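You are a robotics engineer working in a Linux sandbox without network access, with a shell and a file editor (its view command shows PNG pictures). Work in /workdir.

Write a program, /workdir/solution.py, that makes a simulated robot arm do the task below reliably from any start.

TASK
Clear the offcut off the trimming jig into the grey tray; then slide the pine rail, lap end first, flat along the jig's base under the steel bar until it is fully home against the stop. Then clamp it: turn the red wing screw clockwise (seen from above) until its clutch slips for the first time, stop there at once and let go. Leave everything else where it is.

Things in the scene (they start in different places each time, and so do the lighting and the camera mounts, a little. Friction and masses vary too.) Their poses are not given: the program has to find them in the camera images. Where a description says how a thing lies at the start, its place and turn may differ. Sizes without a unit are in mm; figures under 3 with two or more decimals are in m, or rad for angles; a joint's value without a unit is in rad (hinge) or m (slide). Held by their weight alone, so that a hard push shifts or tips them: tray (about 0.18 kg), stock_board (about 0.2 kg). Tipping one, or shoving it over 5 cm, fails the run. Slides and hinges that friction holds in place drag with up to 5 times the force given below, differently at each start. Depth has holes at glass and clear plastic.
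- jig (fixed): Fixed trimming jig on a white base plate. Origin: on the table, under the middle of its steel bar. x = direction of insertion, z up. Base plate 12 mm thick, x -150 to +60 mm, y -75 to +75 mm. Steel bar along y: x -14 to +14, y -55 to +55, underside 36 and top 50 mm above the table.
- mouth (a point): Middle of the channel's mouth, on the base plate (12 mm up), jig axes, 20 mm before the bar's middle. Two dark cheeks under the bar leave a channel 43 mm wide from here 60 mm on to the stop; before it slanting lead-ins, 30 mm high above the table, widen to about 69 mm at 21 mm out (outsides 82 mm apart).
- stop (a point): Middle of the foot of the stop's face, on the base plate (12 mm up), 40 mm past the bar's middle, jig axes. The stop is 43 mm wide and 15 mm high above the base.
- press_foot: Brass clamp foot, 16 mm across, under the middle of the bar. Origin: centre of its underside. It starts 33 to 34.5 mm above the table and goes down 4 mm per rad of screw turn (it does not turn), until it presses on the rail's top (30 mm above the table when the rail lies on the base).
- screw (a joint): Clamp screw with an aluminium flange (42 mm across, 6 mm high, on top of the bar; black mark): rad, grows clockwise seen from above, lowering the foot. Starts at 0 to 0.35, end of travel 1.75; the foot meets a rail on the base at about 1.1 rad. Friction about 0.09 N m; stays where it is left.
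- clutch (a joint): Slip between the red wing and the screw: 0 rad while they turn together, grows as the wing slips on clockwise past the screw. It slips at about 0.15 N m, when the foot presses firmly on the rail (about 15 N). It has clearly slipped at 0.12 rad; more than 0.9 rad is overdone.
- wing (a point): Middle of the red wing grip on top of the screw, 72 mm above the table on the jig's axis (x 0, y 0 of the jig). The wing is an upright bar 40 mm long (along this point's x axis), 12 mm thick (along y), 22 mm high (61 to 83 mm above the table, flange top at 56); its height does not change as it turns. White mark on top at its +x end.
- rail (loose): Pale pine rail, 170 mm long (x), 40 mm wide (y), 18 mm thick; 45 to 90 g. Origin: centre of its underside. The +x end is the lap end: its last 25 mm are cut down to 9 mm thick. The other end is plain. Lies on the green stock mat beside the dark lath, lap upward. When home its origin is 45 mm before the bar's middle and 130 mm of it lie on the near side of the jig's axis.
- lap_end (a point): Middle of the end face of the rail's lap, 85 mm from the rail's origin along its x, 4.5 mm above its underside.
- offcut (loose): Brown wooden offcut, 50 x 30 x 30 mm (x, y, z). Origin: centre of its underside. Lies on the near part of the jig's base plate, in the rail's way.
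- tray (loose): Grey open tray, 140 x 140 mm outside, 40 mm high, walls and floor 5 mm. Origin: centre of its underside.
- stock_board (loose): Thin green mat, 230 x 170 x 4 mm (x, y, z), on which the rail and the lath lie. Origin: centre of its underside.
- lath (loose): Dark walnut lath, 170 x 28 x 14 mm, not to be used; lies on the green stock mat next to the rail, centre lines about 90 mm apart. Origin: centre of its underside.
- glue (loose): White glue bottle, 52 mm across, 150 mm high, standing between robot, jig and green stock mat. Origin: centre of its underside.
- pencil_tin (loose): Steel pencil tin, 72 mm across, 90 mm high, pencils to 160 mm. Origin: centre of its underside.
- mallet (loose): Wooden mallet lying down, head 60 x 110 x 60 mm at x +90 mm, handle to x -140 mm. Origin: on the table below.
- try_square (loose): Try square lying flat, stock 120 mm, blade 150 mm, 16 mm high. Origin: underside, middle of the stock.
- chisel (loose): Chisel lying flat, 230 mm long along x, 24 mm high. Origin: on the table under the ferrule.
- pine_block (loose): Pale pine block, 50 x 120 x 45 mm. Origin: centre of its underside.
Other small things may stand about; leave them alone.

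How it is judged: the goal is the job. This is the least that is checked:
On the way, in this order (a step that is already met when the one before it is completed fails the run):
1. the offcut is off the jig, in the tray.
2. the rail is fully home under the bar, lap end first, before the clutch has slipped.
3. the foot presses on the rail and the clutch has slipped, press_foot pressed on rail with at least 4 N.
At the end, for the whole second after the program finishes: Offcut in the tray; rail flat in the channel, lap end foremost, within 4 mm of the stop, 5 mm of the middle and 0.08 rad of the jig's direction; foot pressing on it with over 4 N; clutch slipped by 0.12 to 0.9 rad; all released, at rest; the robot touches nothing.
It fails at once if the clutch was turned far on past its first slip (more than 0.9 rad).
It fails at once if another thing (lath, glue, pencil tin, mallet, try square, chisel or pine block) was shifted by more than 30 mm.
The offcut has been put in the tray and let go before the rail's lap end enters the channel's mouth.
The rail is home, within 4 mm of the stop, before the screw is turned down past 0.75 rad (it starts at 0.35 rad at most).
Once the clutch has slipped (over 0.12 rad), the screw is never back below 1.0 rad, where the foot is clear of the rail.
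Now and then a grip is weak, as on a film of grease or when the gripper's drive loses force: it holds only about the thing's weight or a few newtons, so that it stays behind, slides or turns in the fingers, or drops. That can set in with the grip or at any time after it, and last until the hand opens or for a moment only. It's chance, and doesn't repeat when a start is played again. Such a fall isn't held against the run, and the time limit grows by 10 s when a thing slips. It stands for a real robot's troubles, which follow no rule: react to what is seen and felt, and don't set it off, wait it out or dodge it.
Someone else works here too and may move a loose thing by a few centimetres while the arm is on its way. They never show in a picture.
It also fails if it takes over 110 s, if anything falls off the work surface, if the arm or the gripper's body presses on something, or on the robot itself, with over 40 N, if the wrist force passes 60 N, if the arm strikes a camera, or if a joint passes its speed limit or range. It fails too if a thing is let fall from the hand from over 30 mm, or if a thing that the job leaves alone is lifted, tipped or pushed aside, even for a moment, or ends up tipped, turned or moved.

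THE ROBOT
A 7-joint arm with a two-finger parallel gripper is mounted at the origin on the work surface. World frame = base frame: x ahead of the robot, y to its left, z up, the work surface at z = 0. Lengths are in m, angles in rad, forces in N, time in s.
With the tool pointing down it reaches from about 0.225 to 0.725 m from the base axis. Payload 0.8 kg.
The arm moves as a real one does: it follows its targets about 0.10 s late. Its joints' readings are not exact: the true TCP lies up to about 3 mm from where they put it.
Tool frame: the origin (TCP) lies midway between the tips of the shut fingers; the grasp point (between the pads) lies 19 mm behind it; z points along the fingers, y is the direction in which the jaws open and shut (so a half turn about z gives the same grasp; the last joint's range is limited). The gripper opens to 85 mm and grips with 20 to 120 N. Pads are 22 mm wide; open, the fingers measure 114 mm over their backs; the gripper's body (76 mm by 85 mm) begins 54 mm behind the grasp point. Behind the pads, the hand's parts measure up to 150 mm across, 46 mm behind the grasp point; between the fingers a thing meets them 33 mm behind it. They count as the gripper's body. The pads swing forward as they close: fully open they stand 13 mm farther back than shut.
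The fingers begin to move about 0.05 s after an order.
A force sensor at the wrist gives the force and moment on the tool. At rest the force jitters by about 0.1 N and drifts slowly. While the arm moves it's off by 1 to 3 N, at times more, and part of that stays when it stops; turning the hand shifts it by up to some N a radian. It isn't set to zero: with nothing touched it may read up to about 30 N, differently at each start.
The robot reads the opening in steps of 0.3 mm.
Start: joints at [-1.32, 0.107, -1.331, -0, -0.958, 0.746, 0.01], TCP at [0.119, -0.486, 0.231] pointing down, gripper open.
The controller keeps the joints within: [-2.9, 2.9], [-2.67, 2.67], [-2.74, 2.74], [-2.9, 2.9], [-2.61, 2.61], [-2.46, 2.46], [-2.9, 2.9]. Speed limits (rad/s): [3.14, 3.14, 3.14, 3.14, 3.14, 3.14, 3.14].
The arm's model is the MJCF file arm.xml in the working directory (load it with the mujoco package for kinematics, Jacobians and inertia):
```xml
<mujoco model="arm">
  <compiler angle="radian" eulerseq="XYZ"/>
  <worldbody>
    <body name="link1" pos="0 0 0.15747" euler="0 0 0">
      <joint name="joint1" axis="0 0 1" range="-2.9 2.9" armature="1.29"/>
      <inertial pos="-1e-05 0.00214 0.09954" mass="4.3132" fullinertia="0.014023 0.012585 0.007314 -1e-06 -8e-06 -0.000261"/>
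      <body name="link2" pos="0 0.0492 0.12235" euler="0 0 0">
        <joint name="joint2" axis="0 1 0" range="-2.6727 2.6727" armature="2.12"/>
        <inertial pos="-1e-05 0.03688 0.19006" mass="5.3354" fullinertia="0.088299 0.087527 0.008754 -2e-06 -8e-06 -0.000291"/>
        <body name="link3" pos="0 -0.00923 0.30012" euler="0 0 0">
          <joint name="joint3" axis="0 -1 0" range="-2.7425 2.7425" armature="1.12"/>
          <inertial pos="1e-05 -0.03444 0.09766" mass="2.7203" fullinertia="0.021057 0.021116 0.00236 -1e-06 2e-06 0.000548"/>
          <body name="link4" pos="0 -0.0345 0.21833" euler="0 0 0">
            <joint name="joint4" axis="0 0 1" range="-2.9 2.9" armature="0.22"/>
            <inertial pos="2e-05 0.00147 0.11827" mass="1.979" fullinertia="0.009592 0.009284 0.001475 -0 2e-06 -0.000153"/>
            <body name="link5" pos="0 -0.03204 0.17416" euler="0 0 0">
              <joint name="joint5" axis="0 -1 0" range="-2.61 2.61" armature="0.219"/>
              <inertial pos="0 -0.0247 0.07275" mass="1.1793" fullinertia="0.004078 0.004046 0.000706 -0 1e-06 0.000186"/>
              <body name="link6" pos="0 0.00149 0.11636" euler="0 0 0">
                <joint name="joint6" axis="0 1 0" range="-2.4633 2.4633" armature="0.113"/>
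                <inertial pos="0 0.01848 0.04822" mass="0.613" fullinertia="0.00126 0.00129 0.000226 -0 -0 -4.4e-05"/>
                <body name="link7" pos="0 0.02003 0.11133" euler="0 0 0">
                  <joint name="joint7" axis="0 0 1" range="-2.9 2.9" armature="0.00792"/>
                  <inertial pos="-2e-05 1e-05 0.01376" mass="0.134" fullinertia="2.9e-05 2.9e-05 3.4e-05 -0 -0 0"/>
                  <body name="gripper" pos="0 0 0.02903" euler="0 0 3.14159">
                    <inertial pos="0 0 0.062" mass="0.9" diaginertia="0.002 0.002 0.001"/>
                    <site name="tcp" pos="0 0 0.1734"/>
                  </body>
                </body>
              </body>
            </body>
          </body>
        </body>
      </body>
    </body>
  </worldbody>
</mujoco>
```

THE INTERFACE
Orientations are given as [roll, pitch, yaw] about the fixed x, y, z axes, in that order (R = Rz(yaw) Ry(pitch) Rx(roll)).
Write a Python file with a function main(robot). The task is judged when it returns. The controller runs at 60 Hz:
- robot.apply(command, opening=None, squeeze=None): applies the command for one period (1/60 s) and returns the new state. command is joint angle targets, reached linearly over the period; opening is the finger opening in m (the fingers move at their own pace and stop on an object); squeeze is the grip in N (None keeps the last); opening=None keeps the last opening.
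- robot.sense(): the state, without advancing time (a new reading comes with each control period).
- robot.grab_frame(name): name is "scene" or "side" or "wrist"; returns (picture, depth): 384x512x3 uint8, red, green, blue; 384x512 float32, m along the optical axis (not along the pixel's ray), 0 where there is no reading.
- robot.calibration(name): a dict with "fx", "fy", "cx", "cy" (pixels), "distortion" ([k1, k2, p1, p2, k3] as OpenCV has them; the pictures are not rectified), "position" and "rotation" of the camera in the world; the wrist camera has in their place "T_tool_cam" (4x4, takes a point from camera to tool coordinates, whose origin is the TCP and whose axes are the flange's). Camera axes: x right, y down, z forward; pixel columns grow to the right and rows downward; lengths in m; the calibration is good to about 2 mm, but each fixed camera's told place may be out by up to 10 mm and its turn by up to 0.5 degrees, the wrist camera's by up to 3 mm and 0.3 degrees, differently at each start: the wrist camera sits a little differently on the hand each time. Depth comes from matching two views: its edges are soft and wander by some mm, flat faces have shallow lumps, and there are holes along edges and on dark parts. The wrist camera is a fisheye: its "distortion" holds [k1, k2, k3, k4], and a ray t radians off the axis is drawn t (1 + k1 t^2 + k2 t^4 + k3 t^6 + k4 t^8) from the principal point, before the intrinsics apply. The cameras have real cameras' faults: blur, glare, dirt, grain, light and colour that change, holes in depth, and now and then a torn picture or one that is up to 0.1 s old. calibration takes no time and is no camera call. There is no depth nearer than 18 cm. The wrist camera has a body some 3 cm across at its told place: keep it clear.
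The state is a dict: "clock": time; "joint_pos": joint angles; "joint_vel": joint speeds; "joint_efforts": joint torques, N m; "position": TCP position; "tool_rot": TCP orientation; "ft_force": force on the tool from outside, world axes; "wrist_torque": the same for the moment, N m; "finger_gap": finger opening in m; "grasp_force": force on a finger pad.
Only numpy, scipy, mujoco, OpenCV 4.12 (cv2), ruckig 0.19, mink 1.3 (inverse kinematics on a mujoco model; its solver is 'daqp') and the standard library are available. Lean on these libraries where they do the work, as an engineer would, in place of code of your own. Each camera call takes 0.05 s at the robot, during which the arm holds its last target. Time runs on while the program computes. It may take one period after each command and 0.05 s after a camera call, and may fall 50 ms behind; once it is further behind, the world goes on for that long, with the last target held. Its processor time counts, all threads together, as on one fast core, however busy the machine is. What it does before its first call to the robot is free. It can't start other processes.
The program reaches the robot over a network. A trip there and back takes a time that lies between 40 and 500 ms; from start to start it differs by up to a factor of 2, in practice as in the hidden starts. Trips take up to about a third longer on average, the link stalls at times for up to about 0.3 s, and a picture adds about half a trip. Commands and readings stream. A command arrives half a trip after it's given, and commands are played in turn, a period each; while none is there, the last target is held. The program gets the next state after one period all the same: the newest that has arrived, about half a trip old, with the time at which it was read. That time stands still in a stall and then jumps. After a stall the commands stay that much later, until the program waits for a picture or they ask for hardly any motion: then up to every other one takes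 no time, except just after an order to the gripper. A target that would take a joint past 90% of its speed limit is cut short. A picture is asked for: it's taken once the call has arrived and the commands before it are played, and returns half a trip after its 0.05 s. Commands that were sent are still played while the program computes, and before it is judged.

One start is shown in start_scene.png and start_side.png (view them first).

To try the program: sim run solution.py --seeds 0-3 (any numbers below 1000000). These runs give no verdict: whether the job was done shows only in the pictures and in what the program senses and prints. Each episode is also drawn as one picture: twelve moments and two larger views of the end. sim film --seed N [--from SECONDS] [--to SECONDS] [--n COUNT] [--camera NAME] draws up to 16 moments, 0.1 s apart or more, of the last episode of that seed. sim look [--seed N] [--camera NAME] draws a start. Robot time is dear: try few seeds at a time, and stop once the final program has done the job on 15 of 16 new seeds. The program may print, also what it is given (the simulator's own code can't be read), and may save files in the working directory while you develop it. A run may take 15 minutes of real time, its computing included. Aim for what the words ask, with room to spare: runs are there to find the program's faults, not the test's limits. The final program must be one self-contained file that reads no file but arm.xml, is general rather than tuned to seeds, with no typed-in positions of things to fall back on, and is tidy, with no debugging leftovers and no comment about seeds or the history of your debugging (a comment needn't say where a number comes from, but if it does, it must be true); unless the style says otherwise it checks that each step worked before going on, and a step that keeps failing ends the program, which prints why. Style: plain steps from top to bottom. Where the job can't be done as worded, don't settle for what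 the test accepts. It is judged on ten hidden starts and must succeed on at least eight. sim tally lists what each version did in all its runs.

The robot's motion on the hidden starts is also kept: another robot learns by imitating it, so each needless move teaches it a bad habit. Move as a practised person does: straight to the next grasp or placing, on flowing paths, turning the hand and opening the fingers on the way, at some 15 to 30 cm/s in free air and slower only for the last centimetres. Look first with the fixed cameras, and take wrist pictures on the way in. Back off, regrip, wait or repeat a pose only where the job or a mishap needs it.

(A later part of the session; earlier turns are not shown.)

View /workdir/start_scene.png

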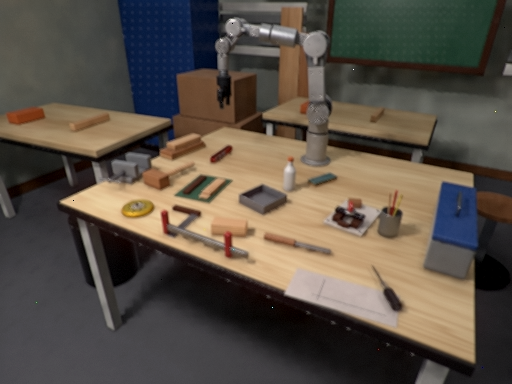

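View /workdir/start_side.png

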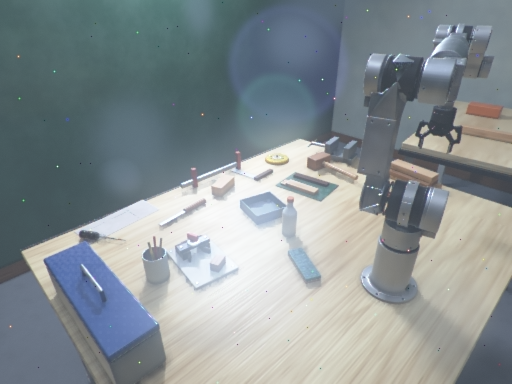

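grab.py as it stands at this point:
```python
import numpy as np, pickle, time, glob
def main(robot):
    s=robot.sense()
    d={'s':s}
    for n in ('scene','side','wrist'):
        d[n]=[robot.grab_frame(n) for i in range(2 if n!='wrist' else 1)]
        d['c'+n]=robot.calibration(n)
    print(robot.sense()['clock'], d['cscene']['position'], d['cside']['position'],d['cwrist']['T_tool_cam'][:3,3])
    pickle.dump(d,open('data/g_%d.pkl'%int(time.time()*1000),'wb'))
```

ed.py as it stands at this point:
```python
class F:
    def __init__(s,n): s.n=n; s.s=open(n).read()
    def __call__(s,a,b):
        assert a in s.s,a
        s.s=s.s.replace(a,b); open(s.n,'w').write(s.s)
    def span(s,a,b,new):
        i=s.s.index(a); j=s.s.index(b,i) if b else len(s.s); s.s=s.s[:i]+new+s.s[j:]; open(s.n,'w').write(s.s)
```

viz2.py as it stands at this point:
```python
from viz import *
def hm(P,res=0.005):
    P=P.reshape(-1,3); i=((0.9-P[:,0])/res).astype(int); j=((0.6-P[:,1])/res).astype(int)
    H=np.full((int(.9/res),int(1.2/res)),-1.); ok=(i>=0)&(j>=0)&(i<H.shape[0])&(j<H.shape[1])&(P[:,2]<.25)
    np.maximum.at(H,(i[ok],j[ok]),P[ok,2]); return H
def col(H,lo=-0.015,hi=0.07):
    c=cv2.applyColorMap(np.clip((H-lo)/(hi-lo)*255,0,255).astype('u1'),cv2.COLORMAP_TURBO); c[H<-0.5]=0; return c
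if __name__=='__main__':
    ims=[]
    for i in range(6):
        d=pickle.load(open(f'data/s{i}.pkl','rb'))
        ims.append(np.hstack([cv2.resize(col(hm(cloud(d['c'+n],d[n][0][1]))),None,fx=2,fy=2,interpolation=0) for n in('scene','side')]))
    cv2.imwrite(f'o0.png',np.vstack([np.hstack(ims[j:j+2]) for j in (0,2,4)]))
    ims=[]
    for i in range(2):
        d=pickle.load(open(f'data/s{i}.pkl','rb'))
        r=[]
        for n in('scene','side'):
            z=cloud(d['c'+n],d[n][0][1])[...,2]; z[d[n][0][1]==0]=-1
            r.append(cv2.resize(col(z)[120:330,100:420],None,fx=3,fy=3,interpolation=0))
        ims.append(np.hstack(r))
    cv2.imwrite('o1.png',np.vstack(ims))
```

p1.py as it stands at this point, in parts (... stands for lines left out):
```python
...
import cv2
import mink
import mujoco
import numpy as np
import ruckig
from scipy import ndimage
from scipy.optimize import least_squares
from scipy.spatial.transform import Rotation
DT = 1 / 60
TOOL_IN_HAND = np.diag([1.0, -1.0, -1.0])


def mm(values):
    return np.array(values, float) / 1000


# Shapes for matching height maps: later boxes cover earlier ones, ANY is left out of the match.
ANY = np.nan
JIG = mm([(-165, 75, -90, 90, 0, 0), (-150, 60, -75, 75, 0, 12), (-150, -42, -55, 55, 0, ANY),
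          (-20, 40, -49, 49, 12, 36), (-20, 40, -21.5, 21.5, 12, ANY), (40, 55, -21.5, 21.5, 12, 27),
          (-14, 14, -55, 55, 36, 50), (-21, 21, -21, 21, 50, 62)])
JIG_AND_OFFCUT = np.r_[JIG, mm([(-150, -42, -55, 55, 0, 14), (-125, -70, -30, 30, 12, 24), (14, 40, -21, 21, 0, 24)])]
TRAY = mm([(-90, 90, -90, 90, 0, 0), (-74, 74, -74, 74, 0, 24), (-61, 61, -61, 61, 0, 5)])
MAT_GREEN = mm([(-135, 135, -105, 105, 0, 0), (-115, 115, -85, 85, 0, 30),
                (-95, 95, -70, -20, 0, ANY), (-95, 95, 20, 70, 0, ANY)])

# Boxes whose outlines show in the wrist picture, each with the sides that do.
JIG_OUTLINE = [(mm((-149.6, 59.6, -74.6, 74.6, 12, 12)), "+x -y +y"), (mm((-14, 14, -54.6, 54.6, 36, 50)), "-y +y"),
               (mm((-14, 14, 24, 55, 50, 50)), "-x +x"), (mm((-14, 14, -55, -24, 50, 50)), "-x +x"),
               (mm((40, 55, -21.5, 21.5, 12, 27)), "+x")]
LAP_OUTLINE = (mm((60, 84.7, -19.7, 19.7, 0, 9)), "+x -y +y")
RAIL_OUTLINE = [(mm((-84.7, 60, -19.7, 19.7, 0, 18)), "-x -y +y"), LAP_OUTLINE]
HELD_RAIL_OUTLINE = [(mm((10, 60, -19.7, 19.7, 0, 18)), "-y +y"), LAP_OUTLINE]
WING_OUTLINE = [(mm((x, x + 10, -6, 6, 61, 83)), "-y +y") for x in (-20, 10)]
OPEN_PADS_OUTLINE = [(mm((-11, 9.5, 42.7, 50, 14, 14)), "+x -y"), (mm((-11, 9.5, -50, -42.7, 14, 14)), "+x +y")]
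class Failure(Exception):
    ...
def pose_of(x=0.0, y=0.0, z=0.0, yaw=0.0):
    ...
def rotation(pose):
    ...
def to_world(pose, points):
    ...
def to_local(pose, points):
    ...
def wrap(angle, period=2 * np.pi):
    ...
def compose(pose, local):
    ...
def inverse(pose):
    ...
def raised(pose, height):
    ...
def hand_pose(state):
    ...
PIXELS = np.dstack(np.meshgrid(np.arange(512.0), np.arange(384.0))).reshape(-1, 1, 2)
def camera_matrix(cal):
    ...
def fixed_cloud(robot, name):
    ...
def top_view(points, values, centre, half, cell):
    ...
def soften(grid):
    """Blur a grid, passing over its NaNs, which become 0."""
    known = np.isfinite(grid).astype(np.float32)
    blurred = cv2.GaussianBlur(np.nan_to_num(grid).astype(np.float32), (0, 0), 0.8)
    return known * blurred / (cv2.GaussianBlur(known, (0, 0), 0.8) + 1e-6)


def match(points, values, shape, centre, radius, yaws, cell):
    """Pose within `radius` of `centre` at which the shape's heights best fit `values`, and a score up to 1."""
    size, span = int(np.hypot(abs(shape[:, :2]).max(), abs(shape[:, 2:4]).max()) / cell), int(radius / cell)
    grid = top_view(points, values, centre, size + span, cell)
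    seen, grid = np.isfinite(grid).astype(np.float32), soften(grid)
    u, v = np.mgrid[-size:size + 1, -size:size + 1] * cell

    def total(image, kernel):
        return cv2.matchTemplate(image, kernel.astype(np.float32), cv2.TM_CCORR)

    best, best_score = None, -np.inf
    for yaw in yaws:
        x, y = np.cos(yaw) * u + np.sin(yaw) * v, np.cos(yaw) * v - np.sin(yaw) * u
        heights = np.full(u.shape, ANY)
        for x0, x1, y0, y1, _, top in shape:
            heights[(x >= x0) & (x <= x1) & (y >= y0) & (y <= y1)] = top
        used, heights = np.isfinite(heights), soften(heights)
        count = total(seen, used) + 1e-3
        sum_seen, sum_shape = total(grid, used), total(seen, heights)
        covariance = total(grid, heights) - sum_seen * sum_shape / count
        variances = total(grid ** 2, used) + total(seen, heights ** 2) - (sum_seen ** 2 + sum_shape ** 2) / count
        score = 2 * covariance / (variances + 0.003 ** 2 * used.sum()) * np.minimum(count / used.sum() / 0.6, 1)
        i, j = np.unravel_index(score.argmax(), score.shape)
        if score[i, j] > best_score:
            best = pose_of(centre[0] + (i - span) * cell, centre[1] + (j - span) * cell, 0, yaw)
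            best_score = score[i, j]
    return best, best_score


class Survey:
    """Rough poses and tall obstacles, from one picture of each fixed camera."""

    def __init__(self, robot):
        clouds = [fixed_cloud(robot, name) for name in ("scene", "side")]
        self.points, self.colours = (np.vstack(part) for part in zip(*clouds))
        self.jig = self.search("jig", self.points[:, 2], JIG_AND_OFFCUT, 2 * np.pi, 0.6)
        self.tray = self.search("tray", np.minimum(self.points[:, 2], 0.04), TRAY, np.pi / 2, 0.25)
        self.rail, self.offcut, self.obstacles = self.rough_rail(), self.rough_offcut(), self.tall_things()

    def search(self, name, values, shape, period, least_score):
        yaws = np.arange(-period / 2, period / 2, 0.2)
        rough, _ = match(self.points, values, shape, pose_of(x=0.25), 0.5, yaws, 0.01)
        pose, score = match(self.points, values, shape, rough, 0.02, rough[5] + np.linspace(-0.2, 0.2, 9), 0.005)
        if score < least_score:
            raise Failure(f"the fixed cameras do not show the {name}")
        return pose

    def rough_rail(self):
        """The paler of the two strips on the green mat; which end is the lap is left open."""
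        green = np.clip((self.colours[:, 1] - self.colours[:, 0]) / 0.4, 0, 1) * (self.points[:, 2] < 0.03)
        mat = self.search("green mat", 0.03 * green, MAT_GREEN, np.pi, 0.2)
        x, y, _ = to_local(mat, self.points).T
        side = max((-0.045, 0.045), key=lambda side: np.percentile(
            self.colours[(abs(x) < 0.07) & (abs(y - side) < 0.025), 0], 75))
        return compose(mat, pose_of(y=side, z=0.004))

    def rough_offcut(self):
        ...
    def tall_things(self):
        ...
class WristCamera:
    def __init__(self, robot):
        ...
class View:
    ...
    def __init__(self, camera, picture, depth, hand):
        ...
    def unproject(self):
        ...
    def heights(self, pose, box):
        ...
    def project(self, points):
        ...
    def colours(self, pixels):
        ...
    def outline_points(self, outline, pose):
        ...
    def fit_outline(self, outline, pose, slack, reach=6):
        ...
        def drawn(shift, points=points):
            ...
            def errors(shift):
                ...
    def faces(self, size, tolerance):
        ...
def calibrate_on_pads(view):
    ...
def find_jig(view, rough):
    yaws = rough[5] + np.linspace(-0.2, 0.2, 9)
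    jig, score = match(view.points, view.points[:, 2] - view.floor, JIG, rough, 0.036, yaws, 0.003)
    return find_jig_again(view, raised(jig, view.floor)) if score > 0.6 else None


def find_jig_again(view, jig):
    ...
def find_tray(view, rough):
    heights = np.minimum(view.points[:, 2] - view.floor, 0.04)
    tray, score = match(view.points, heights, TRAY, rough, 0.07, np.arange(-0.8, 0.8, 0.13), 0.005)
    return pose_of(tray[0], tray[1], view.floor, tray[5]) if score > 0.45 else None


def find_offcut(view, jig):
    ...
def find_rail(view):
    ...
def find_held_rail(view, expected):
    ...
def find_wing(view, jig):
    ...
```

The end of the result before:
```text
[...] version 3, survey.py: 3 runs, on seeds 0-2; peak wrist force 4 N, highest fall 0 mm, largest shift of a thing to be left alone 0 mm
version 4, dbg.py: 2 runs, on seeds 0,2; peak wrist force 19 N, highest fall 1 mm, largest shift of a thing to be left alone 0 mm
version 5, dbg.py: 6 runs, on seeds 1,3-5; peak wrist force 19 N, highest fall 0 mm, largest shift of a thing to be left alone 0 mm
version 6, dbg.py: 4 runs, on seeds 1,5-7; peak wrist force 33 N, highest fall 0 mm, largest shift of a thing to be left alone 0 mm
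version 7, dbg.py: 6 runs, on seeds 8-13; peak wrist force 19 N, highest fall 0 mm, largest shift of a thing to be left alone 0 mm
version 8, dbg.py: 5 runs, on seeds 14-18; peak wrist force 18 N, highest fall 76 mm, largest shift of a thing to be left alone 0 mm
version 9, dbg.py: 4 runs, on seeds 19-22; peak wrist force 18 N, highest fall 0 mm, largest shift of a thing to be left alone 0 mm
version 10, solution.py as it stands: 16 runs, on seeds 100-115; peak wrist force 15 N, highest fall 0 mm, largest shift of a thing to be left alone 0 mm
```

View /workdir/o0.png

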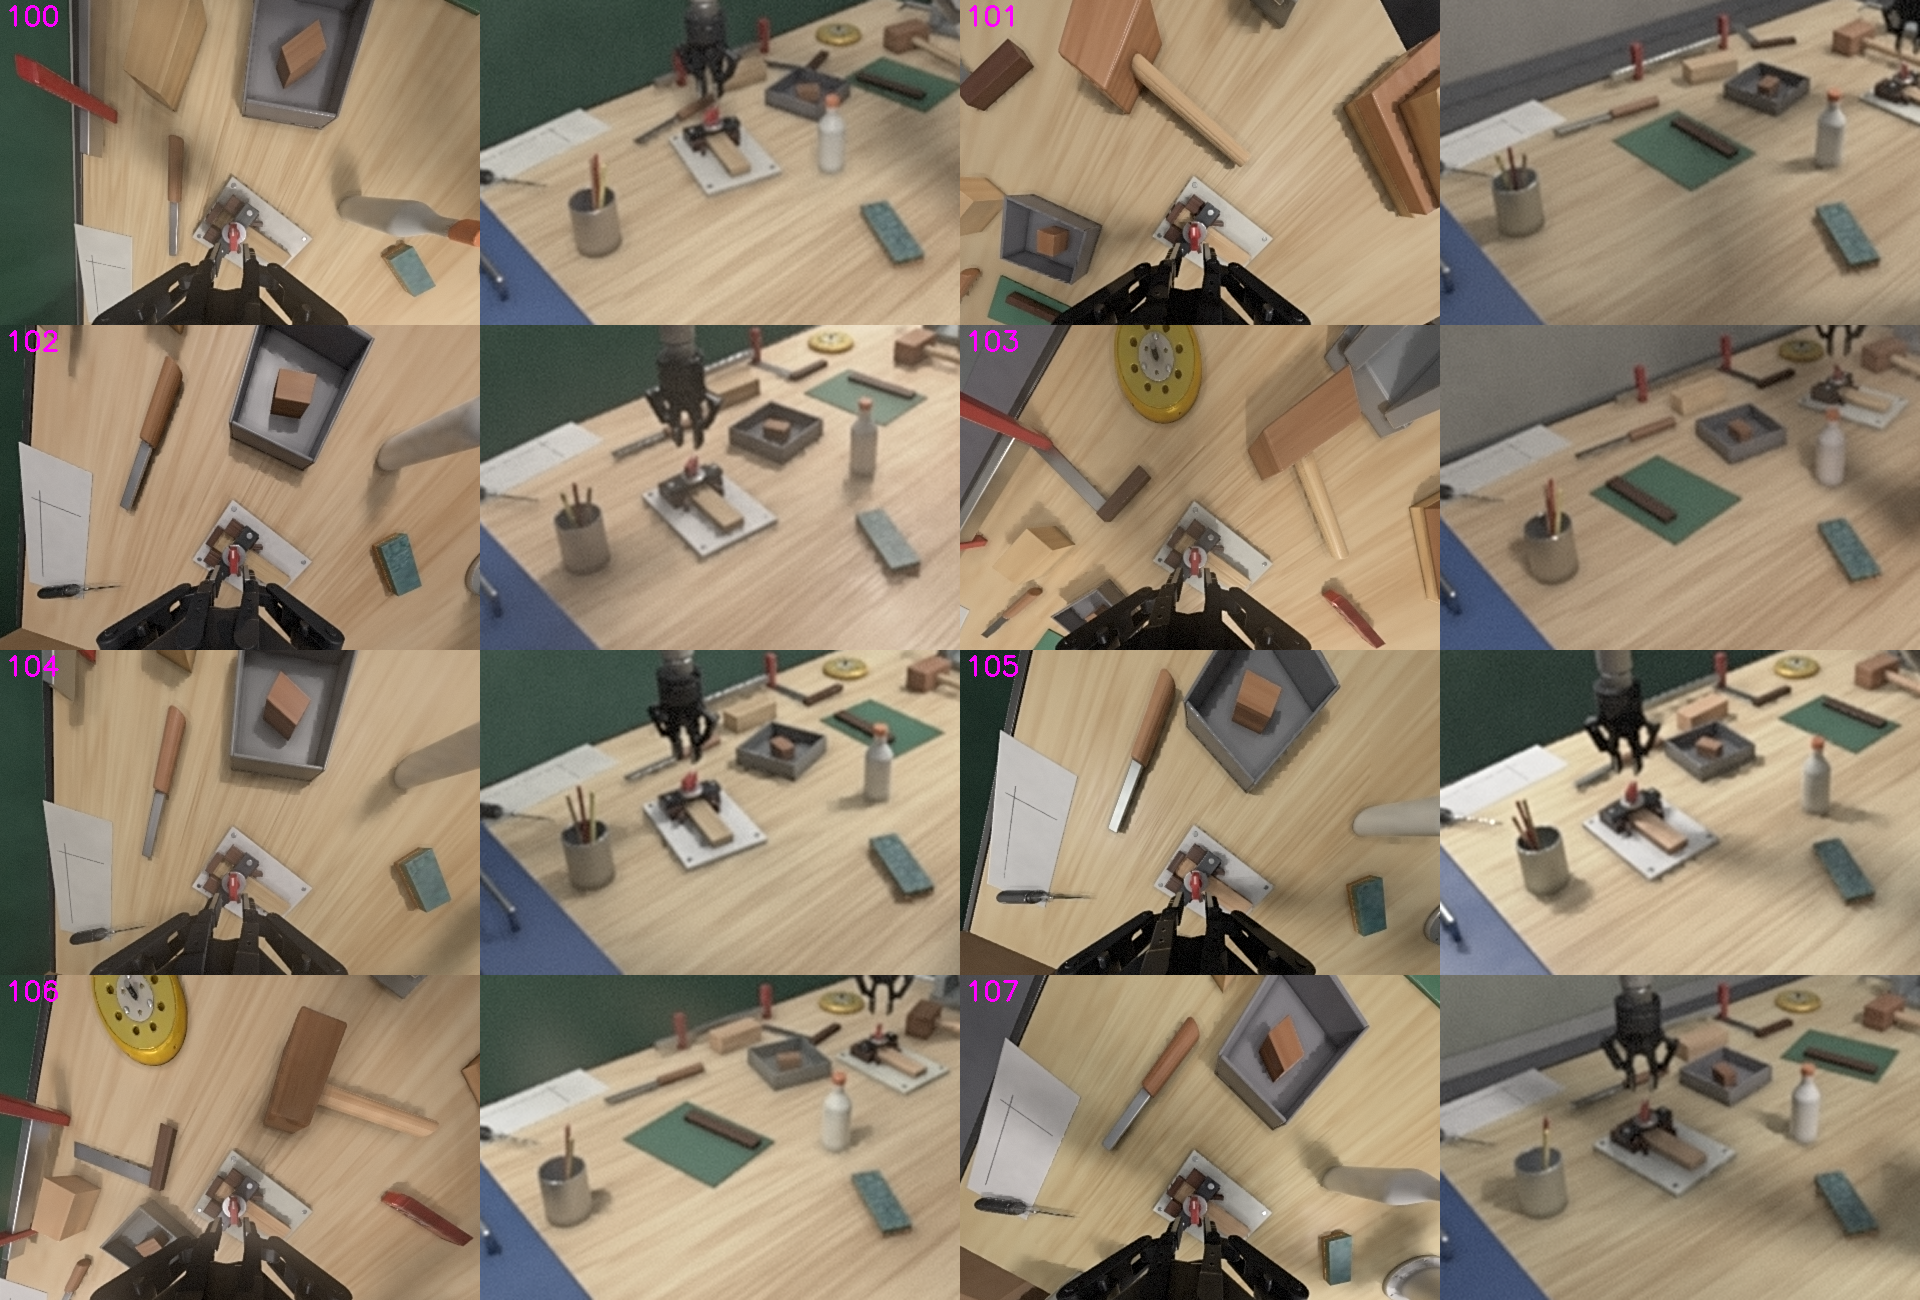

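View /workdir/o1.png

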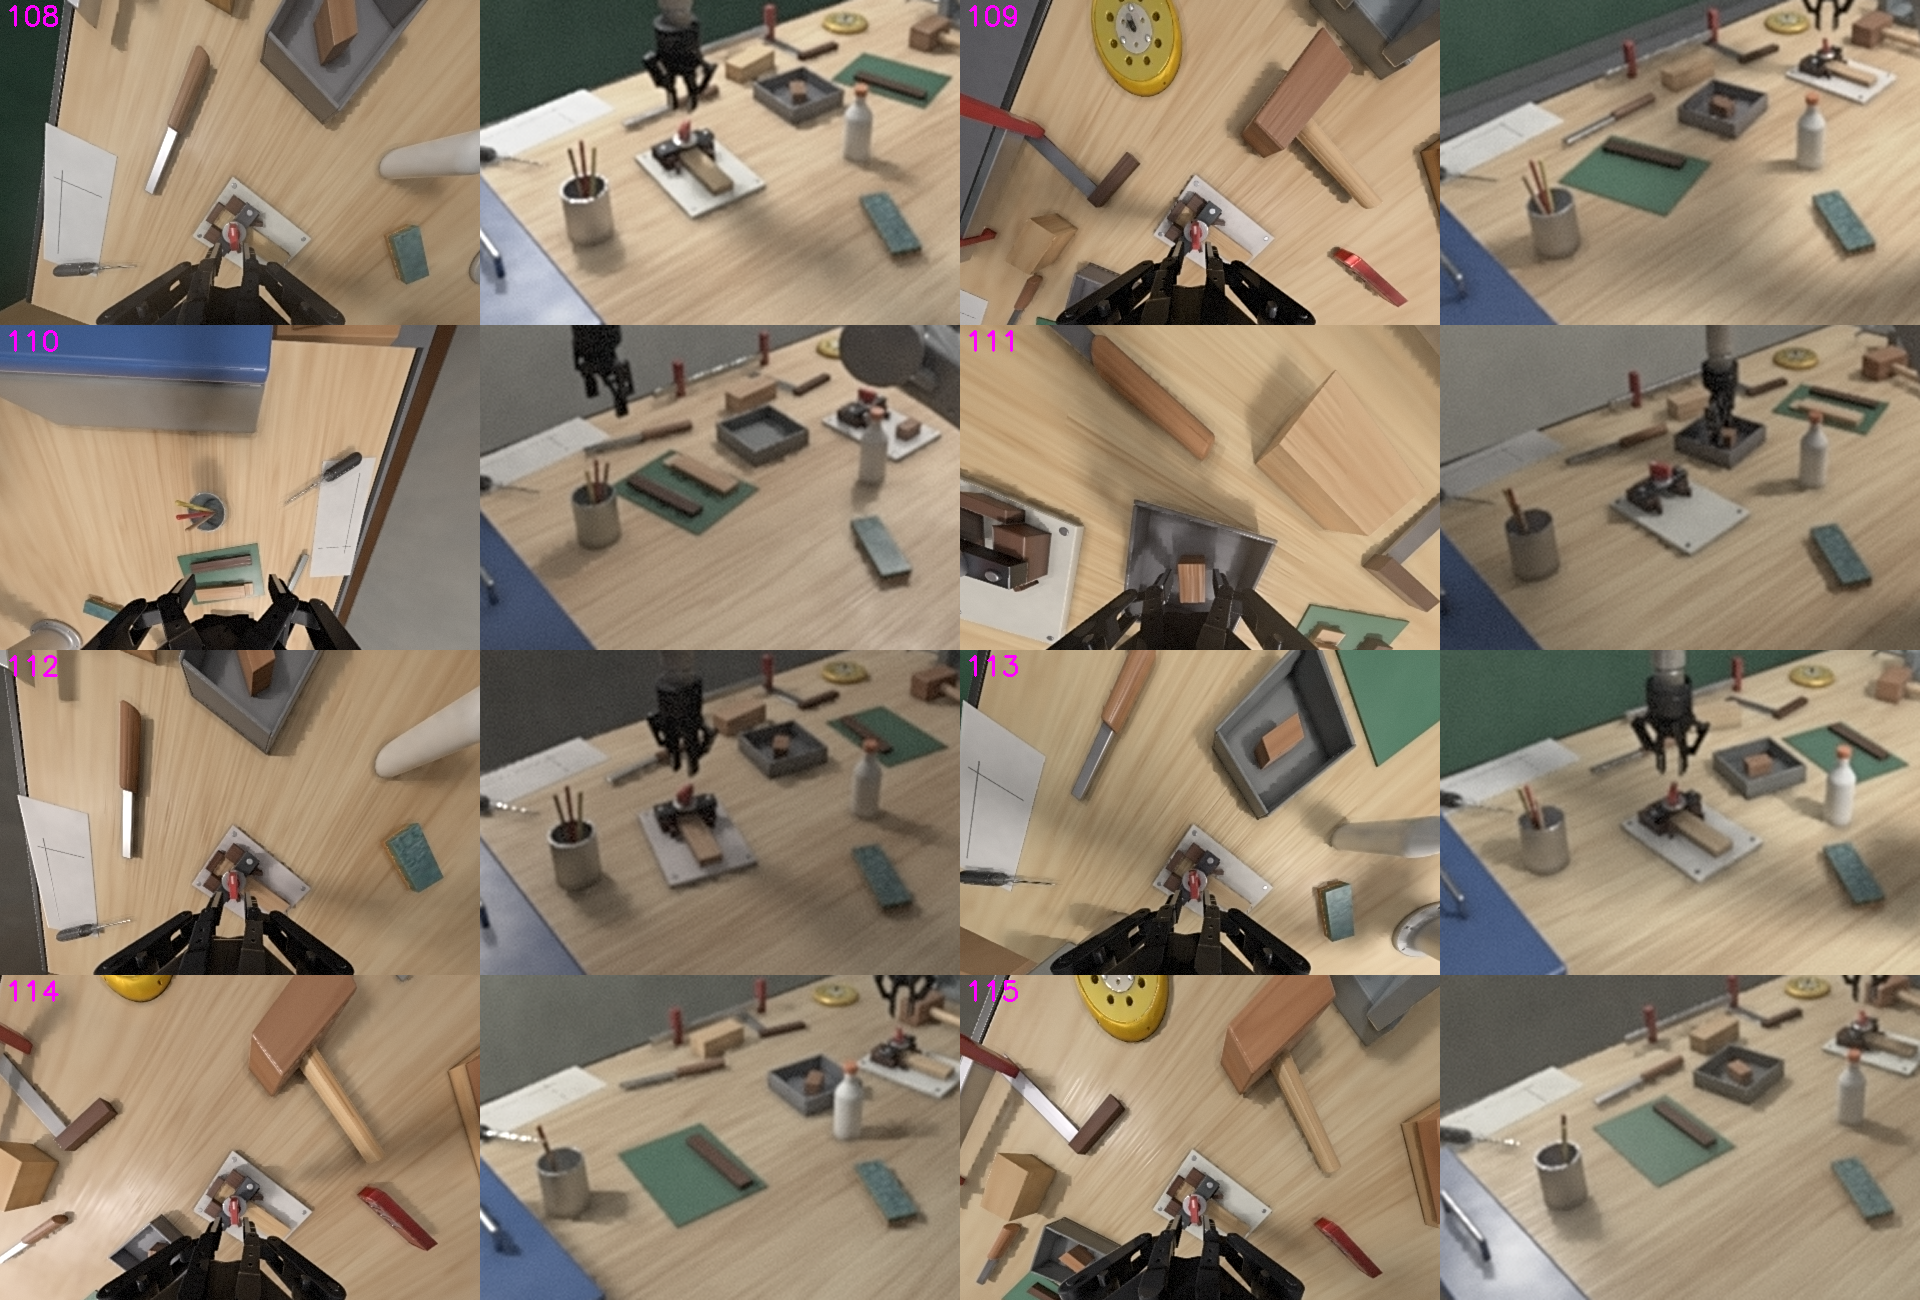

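```bash
cd /workdir; cat > grab.py <<'E'
import pickle, time
def main(robot):
    d={}
    for n in ('scene','side'):
        d[n]=[robot.grab_frame(n)]; d['c'+n]=robot.calibration(n)
    pickle.dump(d,open('data/g_%.6f.pkl'%d['cscene']['position'][1],'wb'))
E
for s in 110 111; do sim run grab.py --seeds $s >/dev/null; mv data/g_* data/s$s.pkl; done; sim run grab.py --seeds 200-229 | tail -1
python - <<'E'
from ed import F
p=F('p1.py')
p.span("# Shapes for matching","# Boxes whose outlines",'''# Shapes for matching top views: later boxes cover earlier ones, and a box at ANY is left out of the match.
# In the _TINT shapes a box's top stands for the strength of a colour instead of a height.
ANY = np.nan
JIG = mm([(-165, 75, -90, 90, 0, 0), (-150, 60, -75, 75, 0, 12), (-150, -42, -55, 55, 0, ANY),
          (-20, 40, -49, 49, 12, 36), (-20, 40, -21.5, 21.5, 12, ANY), (40, 55, -21.5, 21.5, 12, 27),
          (-14, 14, -55, 55, 36, 50), (-21, 21, -21, 21, 50, 62)])
JIG_AND_OFFCUT = np.r_[JIG, mm([(-150, -42, -55, 55, 0, 14), (-125, -70, -30, 30, 12, 24), (14, 40, -21, 21, 0, 24)])]
JIG_TINT = mm([(-165, 75, -90, 90, 0, 0), (-150, 60, -75, 75, 0, 20), (-125, -42, -30, 30, 0, ANY),
               (-35, 50, -52, 52, 0, -20)])
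TRAY = mm([(-90, 90, -90, 90, 0, 0), (-74, 74, -74, 74, 0, 24), (-61, 61, -61, 61, 0, 5)])
TRAY_TINT = mm([(-100, 100, -100, 100, 0, 0), (-72, 72, -72, 72, 0, 20)])
MAT = mm([(-135, 135, -105, 105, 0, 0), (-115, 115, -85, 85, 0, 4), (-85, 85, -62, -28, 0, 17),
          (-85, 85, 28, 62, 0, 17)])
MAT_TINT = mm([(-135, 135, -105, 105, 0, 0), (-115, 115, -85, 85, 0, 20), (-85, 85, -62, -28, 0, 4),
               (-85, 85, 28, 62, 0, 4)])

''')
p.span("def match(","class Survey",'''def fit_scores(grid, shape, yaw, size, cell):
    """Likeness, up to 1, of the turned shape and the grid at each place where a square of `size` cells each way fits."""
    def total(image, kernel):
        return cv2.matchTemplate(image, kernel.astype(np.float32), cv2.TM_CCORR)

    u, v = np.mgrid[-size:size + 1, -size:size + 1] * cell
    x, y = np.cos(yaw) * u + np.sin(yaw) * v, np.cos(yaw) * v - np.sin(yaw) * u
    tops = np.full(u.shape, ANY)
    for x0, x1, y0, y1, _, top in shape:
        tops[(x >= x0) & (x <= x1) & (y >= y0) & (y <= y1)] = top
    used, tops = np.isfinite(tops), soften(tops)
    seen, grid = np.isfinite(grid).astype(np.float32), soften(grid)
    count = total(seen, used) + 1e-3
    sum_grid, sum_tops = total(grid, used), total(seen, tops)
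    covariance = total(grid, tops) - sum_grid * sum_tops / count
    variances = total(grid ** 2, used) + total(seen, tops ** 2) - (sum_grid ** 2 + sum_tops ** 2) / count
    return 2 * covariance / (variances + 0.003 ** 2 * used.sum()) * np.minimum(count / used.sum() / 0.6, 1)


def match(points, layers, centre, radius, yaws, cell):
    """Pose within `radius` of `centre` that best fits all layers, each (values at the points, shape); and its score."""
    outer = layers[0][1][0]
    size, span = int(np.hypot(abs(outer[:2]).max(), abs(outer[2:4]).max()) / cell) + 1, int(radius / cell)
    grids = [(top_view(points, values, centre, size + span, cell), shape) for values, shape in layers]
    scores = np.array([np.mean([fit_scores(*layer, yaw, size, cell) for layer in grids], axis=0) for yaw in yaws])
    k, i, j = np.unravel_index(scores.argmax(), scores.shape)
    return pose_of(centre[0] + (i - span) * cell, centre[1] + (j - span) * cell, 0, yaws[k]), scores.max()


''')
p.span("        self.jig = self.search","        self.rail, self.offcut",'''        heights, (red, green, blue) = self.points[:, 2], self.colours.T
        whiter = np.clip(blue / 0.3, -1, 1)
        greyer = np.clip((blue - red) / 0.4, 0, 1)
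        greener = np.clip((green - red) / 0.35, 0, 1)
        self.jig = self.search("jig", 2 * np.pi, (heights, JIG_AND_OFFCUT), (0.02 * whiter, JIG_TINT))
        self.tray = self.search("tray", np.pi / 2, (np.minimum(heights, 0.04), TRAY), (0.02 * greyer, TRAY_TINT))
        self.mat = self.search("green mat", np.pi, (np.minimum(heights, 0.03), MAT), (0.02 * greener, MAT_TINT))
''')
p.span("    def search(","    def rough_rail",'''    def search(self, name, period, *layers):
        yaws = np.arange(-period / 2, period / 2, 0.2)
        rough, _ = match(self.points, layers, pose_of(x=0.25), 0.5, yaws, 0.01)
        pose, score = match(self.points, layers, rough, 0.02, rough[5] + np.linspace(-0.2, 0.2, 9), 0.005)
        if score < 0.3:
            raise Failure(f"the fixed cameras do not show the {name}")
        return pose

''')
p.span("        green = np.clip((self.colours","        x, y, _ = to_local(mat","")
p("to_local(mat, self","to_local(self.mat, self"); p("compose(mat, pose_of(y=side","compose(self.mat, pose_of(y=side")
p("match(view.points, view.points[:, 2] - view.floor, JIG, rough","match(view.points, [(view.points[:, 2] - view.floor, JIG)], rough")
p("match(view.points, heights, TRAY, rough","match(view.points, [(heights, TRAY)], rough")
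E
cat > t10.py <<'E'
import p1
from p1 import *
import pickle,glob,time
from viz2 import col
np.set_printoptions(precision=2,suppress=True,linewidth=200)
class Fake:
    def __init__(s,d): s.d=d
    def grab_frame(s,n): return s.d[n][0]
    def calibration(s,n): return s.d['c'+n]
D=[(f,pickle.load(open(f,'rb'))) for f in sorted(glob.glob('data/s*.pkl')+glob.glob('data/g_*'))]
for s in range(12,23):
    L=pickle.load(open(f'data/L{s}.pkl','rb')); d={f[0]:[f[1]] for f in L['frames'][:2]}; d.update({'c'+k:v for k,v in L['cal'].items()}); D.append((f'data/L{s}',d))
out=[]; orig=Survey.search
def search(self,name,period,*layers):
    pose=orig(self,name,period,*layers)
    size=19; grids=[(top_view(self.points,v,pose_of(.25),size+50,.01),sh) for v,sh in layers]
    A=np.array([[fit_scores(*l,y,size,.01) for l in grids] for y in np.arange(-period/2,period/2,.2)]); S=A.mean(1).max(0)
    X,Y=np.mgrid[-50:51,-50:51]*.01; far=np.hypot(X+.25-pose[0],Y-pose[1])>.1
    i=np.argmax(np.where(far,S,-9)); out.append('%s %.2f/%.2f(%.2f,%.2f)'%(name[-4:],S.max(),S.ravel()[i],X.ravel()[i]+.25,Y.ravel()[i])); M.setdefault(name,[]).append(S.max()-S.ravel()[i])
    return pose
M={}; Survey.search=search; ims=[]
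for f,d in D:
    out.clear(); S=Survey(Fake(d)); print(f[5:14],*out,S.jig[[0,1,5]])
    G=np.dstack([top_view(S.points,S.colours[:,c],pose_of(.5),90,.005) for c in (2,1,0)]); im=np.clip(np.exp(np.nan_to_num(G,nan=-3))*[110,140,170],0,255).astype('u1')[::-1,::-1]; im=cv2.resize(im,None,fx=1.3,fy=1.3)
    px=lambda p:(int(117-p[1]*260),int(117-(p[0]-.5)*260))
    for o,c in ((S.jig,(0,0,255)),(S.tray,(255,0,0)),(S.rail,(255,0,255))): cv2.circle(im,px(o),4,c,-1); cv2.line(im,px(o),px(to_world(o,[.08,0,0])),c,1)
    ims.append(im[40:180])
for k,v in M.items(): print(k,np.sort(v)[:8])
ims+=[ims[0]*0]*(-len(ims)%7); cv2.imwrite('o0.png',np.vstack([np.hstack(ims[i:i+7]) for i in range(0,len(ims),7)]))
E
OPENBLAS_NUM_THREADS=1 python t10.py
```

View /workdir/o0.png

```text
30 run
g_0.55482 jig 0.79/0.68(0.59,0.46) tray 0.68/0.33(0.46,-0.21)  mat 0.61/0.35(0.56,0.15) [0.61 0.15 0.26]
g_0.55684 jig 0.79/0.65(0.56,0.50) tray 0.55/0.35(0.55,0.26)  mat 0.53/0.38(0.56,0.27) [0.61 0.27 0.11]
g_0.56005 jig 0.79/0.69(0.52,0.48) tray 0.55/0.32(0.53,0.25)  mat 0.57/0.28(0.55,0.23) [ 0.59  0.24 -0.24]
g_0.56246 jig 0.80/0.69(0.63,-0.50) tray 0.61/0.28(0.47,-0.27)  mat 0.72/0.33(0.51,-0.26) [ 0.55 -0.24  0.01]
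g_0.56339 jig 0.74/0.71(0.55,0.47) tray 0.68/0.27(0.52,0.26)  mat 0.77/0.36(0.61,-0.01) [ 0.54 -0.27  0.21]
g_0.56355 jig 0.77/0.71(0.61,-0.50) tray 0.67/0.27(0.61,0.25)  mat 0.67/0.33(0.61,0.00) [ 0.58 -0.27 -0.04]
g_0.56546 jig 0.80/0.66(0.55,0.44) tray 0.67/0.32(0.53,-0.25)  mat 0.56/0.36(0.54,0.27) [ 0.58  0.27 -0.24]
g_0.56611 jig 0.79/0.58(0.53,0.50) tray 0.62/0.30(0.46,0.37)  mat 0.65/0.37(0.49,0.37) [ 0.54  0.36 -0.04]
g_0.56626 jig 0.73/0.67(0.52,0.50) tray 0.66/0.34(0.47,-0.32)  mat 0.77/0.36(0.50,-0.34) [ 0.55 -0.34 -0.04]
g_0.56637 jig 0.76/0.66(0.57,0.50) tray 0.67/0.30(0.20,0.08)  mat 0.60/0.37(0.51,0.20) [ 0.55  0.2  -0.24]
g_0.56691 jig 0.80/0.66(0.59,0.50) tray 0.75/0.29(0.21,0.08)  mat 0.69/0.35(0.60,0.19) [ 0.64  0.19 -0.24]
g_0.56898 jig 0.79/0.69(0.51,0.49) tray 0.62/0.32(0.51,0.29)  mat 0.62/0.35(0.54,0.27) [ 0.59  0.27 -0.24]
g_0.56975 jig 0.86/0.71(0.54,0.45) tray 0.67/0.29(0.52,0.25)  mat 0.67/0.35(0.55,0.27) [0.59 0.26 0.06]
g_0.57113 jig 0.82/0.74(0.57,0.47) tray 0.68/0.31(0.50,0.23)  mat 0.69/0.34(0.53,0.24) [0.58 0.24 0.11]
g_0.57396 jig 0.75/0.62(0.57,0.47) tray 0.63/0.38(0.28,-0.38)  mat 0.64/0.34(0.62,-0.04) [ 0.56 -0.24 -0.19]
g_0.57619 jig 0.84/0.73(0.57,0.49) tray 0.68/0.27(0.22,0.09)  mat 0.66/0.37(0.62,-0.02) [0.61 0.27 0.26]
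g_0.57740 jig 0.82/0.71(0.55,0.49) tray 0.71/0.29(0.51,0.26)  mat 0.66/0.34(0.54,0.25) [ 0.59  0.26 -0.19]
g_0.57755 jig 0.83/0.67(0.54,0.48) tray 0.76/0.29(0.49,0.24)  mat 0.67/0.38(0.52,0.24) [0.57 0.26 0.01]
g_0.57902 jig 0.74/0.71(0.53,0.49) tray 0.71/0.30(0.49,-0.18)  mat 0.73/0.33(0.51,-0.22) [ 0.55 -0.23  0.11]
g_0.57968 jig 0.75/0.63(0.14,-0.47) tray 0.71/0.30(0.45,0.13)  mat 0.71/0.40(0.49,0.14) [ 0.53  0.14 -0.09]
g_0.58137 jig 0.78/0.69(0.51,0.49) tray 0.55/0.25(0.20,0.09)  mat 0.56/0.35(0.51,0.27) [0.55 0.26 0.11]
g_0.58232 jig 0.77/0.72(0.59,0.47) tray 0.58/0.29(0.20,0.08)  mat 0.52/0.30(0.50,0.19) [0.54 0.19 0.21]
g_0.58396 jig 0.83/0.69(0.53,0.48) tray 0.65/0.30(0.19,0.08)  mat 0.65/0.35(0.55,0.26) [0.59 0.26 0.11]
g_0.58719 jig 0.83/0.67(0.53,0.48) tray 0.72/0.33(0.49,-0.26)  mat 0.74/0.34(0.52,-0.26) [ 0.56 -0.23  0.36]
g_0.58886 jig 0.78/0.63(0.61,-0.50) tray 0.68/0.32(0.19,0.08)  mat 0.69/0.32(0.49,-0.29) [ 0.52 -0.3  -0.24]
g_0.58890 jig 0.82/0.63(0.54,0.47) tray 0.65/0.29(0.68,-0.25)  mat 0.60/0.32(0.52,0.28) [0.55 0.27 0.11]
g_0.59334 jig 0.79/0.68(0.52,0.48) tray 0.60/0.27(0.51,0.25)  mat 0.65/0.34(0.53,0.24) [ 0.58  0.24 -0.14]
g_0.59624 jig 0.76/0.65(0.56,0.50) tray 0.54/0.25(0.21,0.07)  mat 0.69/0.33(0.50,-0.02) [ 0.62 -0.28 -0.09]
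g_0.59911 jig 0.82/0.70(0.63,-0.49) tray 0.64/0.35(0.50,0.28)  mat 0.74/0.35(0.53,0.26) [ 0.57  0.26 -0.24]
g_0.59994 jig 0.73/0.70(0.52,0.48) tray 0.67/0.28(0.48,-0.22)  mat 0.73/0.34(0.51,-0.24) [ 0.55 -0.23  0.36]
s0.pkl jig 0.84/0.68(0.58,0.50) tray 0.57/0.27(0.19,0.09)  mat 0.62/0.29(0.46,0.02) [ 0.6   0.24 -0.34]
s1.pkl jig 0.75/0.69(0.52,0.46) tray 0.71/0.31(0.21,0.08)  mat 0.68/0.35(0.54,-0.07) [ 0.49 -0.29 -0.24]
s10.pkl jig 0.80/0.66(0.56,0.46) tray 0.71/0.30(0.48,0.25)  mat 0.72/0.33(0.53,-0.25) [ 0.57 -0.24 -0.09]
s11.pkl jig 0.68/0.63(0.66,-0.50) tray 0.52/0.20(0.22,0.07)  mat 0.56/0.34(0.52,-0.12) [ 0.52  0.15 -0.24]
s110.pkl jig 0.68/0.68(0.55,-0.19) tray 0.36/0.27(0.64,0.28)  mat 0.60/0.32(0.49,-0.20) [ 0.39 -0.04  0.11]
s111.pkl jig 0.79/0.72(0.55,0.48) tray 0.55/0.31(0.49,0.22)  mat 0.56/0.32(0.52,0.23) [0.57 0.23 0.11]
s2.pkl jig 0.78/0.64(0.53,0.50) tray 0.64/0.37(0.56,0.25)  mat 0.64/0.34(0.59,0.24) [ 0.63  0.23 -0.24]
s3.pkl jig 0.81/0.70(0.62,0.48) tray 0.73/0.32(0.47,-0.23)  mat 0.77/0.35(0.49,-0.25) [ 0.55 -0.23  0.11]
s4.pkl jig 0.79/0.64(0.55,0.48) tray 0.66/0.29(0.52,0.25)  mat 0.67/0.30(0.62,-0.03) [ 0.55 -0.27 -0.19]
s5.pkl jig 0.77/0.68(0.52,0.47) tray 0.62/0.31(0.55,0.29)  mat 0.74/0.32(0.61,0.01) [ 0.54 -0.28 -0.24]
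s6.pkl jig 0.82/0.60(0.53,0.50) tray 0.70/0.27(0.40,0.19)  mat 0.66/0.38(0.44,0.18) [ 0.48  0.18 -0.09]
s7.pkl jig 0.76/0.73(0.54,0.45) tray 0.59/0.24(0.53,0.22)  mat 0.75/0.34(0.59,-0.02) [ 0.53 -0.34 -0.19]
s8.pkl jig 0.85/0.71(0.54,0.45) tray 0.66/0.31(0.47,0.17)  mat 0.56/0.33(0.51,0.18) [0.55 0.19 0.26]
s9.pkl jig 0.75/0.69(0.52,0.48) tray 0.66/0.26(0.20,0.10)  mat 0.68/0.28(0.54,-0.21) [ 0.58 -0.22  0.11]
L12 jig 0.81/0.66(0.55,0.50) tray 0.69/0.32(0.62,0.29)  mat 0.72/0.33(0.65,0.02) [ 0.57 -0.27 -0.14]
L13 jig 0.82/0.72(0.52,0.47) tray 0.71/0.34(0.47,-0.21)  mat 0.76/0.36(0.50,-0.23) [ 0.54 -0.23 -0.19]
L14 jig 0.85/0.66(0.65,-0.42) tray 0.71/0.28(0.44,-0.16)  mat 0.71/0.36(0.58,0.07) [ 0.52 -0.14  0.26]
L15 jig 0.83/0.64(0.55,0.47) tray 0.69/0.30(0.51,0.30)  mat 0.64/0.35(0.54,0.29) [ 0.58  0.28 -0.24]
L16 jig 0.74/0.70(0.55,0.43) tray 0.54/0.31(0.44,0.16)  mat 0.68/0.32(0.47,-0.30) [ 0.53 -0.3  -0.04]
L17 jig 0.80/0.71(0.54,0.44) tray 0.62/0.32(0.46,0.12)  mat 0.62/0.36(0.49,0.12) [ 0.54  0.11 -0.04]
L18 jig 0.73/0.66(0.55,0.49) tray 0.74/0.28(0.62,0.26)  mat 0.73/0.30(0.63,0.02) [ 0.6  -0.23 -0.29]
L19 jig 0.78/0.69(0.69,-0.48) tray 0.55/0.30(0.53,-0.32)  mat 0.71/0.28(0.55,-0.35) [ 0.6  -0.34 -0.34]
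L20 jig 0.72/0.71(0.63,-0.49) tray 0.66/0.30(0.58,0.35)  mat 0.76/0.36(0.46,-0.28) [ 0.51 -0.28  0.16]
L21 jig 0.78/0.71(0.52,0.49) tray 0.69/0.31(0.20,0.08)  mat 0.67/0.40(0.53,0.26) [ 0.57  0.26 -0.34]
L22 jig 0.81/0.71(0.54,0.48) tray 0.65/0.28(0.49,-0.22)  mat 0.67/0.30(0.51,-0.24) [ 0.56 -0.22  0.16]
jig [0.01 0.01 0.03 0.03 0.03 0.03 0.04 0.05]
tray [0.08 0.2  0.23 0.24 0.24 0.25 0.26 0.27]
green mat [0.15 0.2  0.22 0.22 0.23 0.23 0.23 0.24]
```

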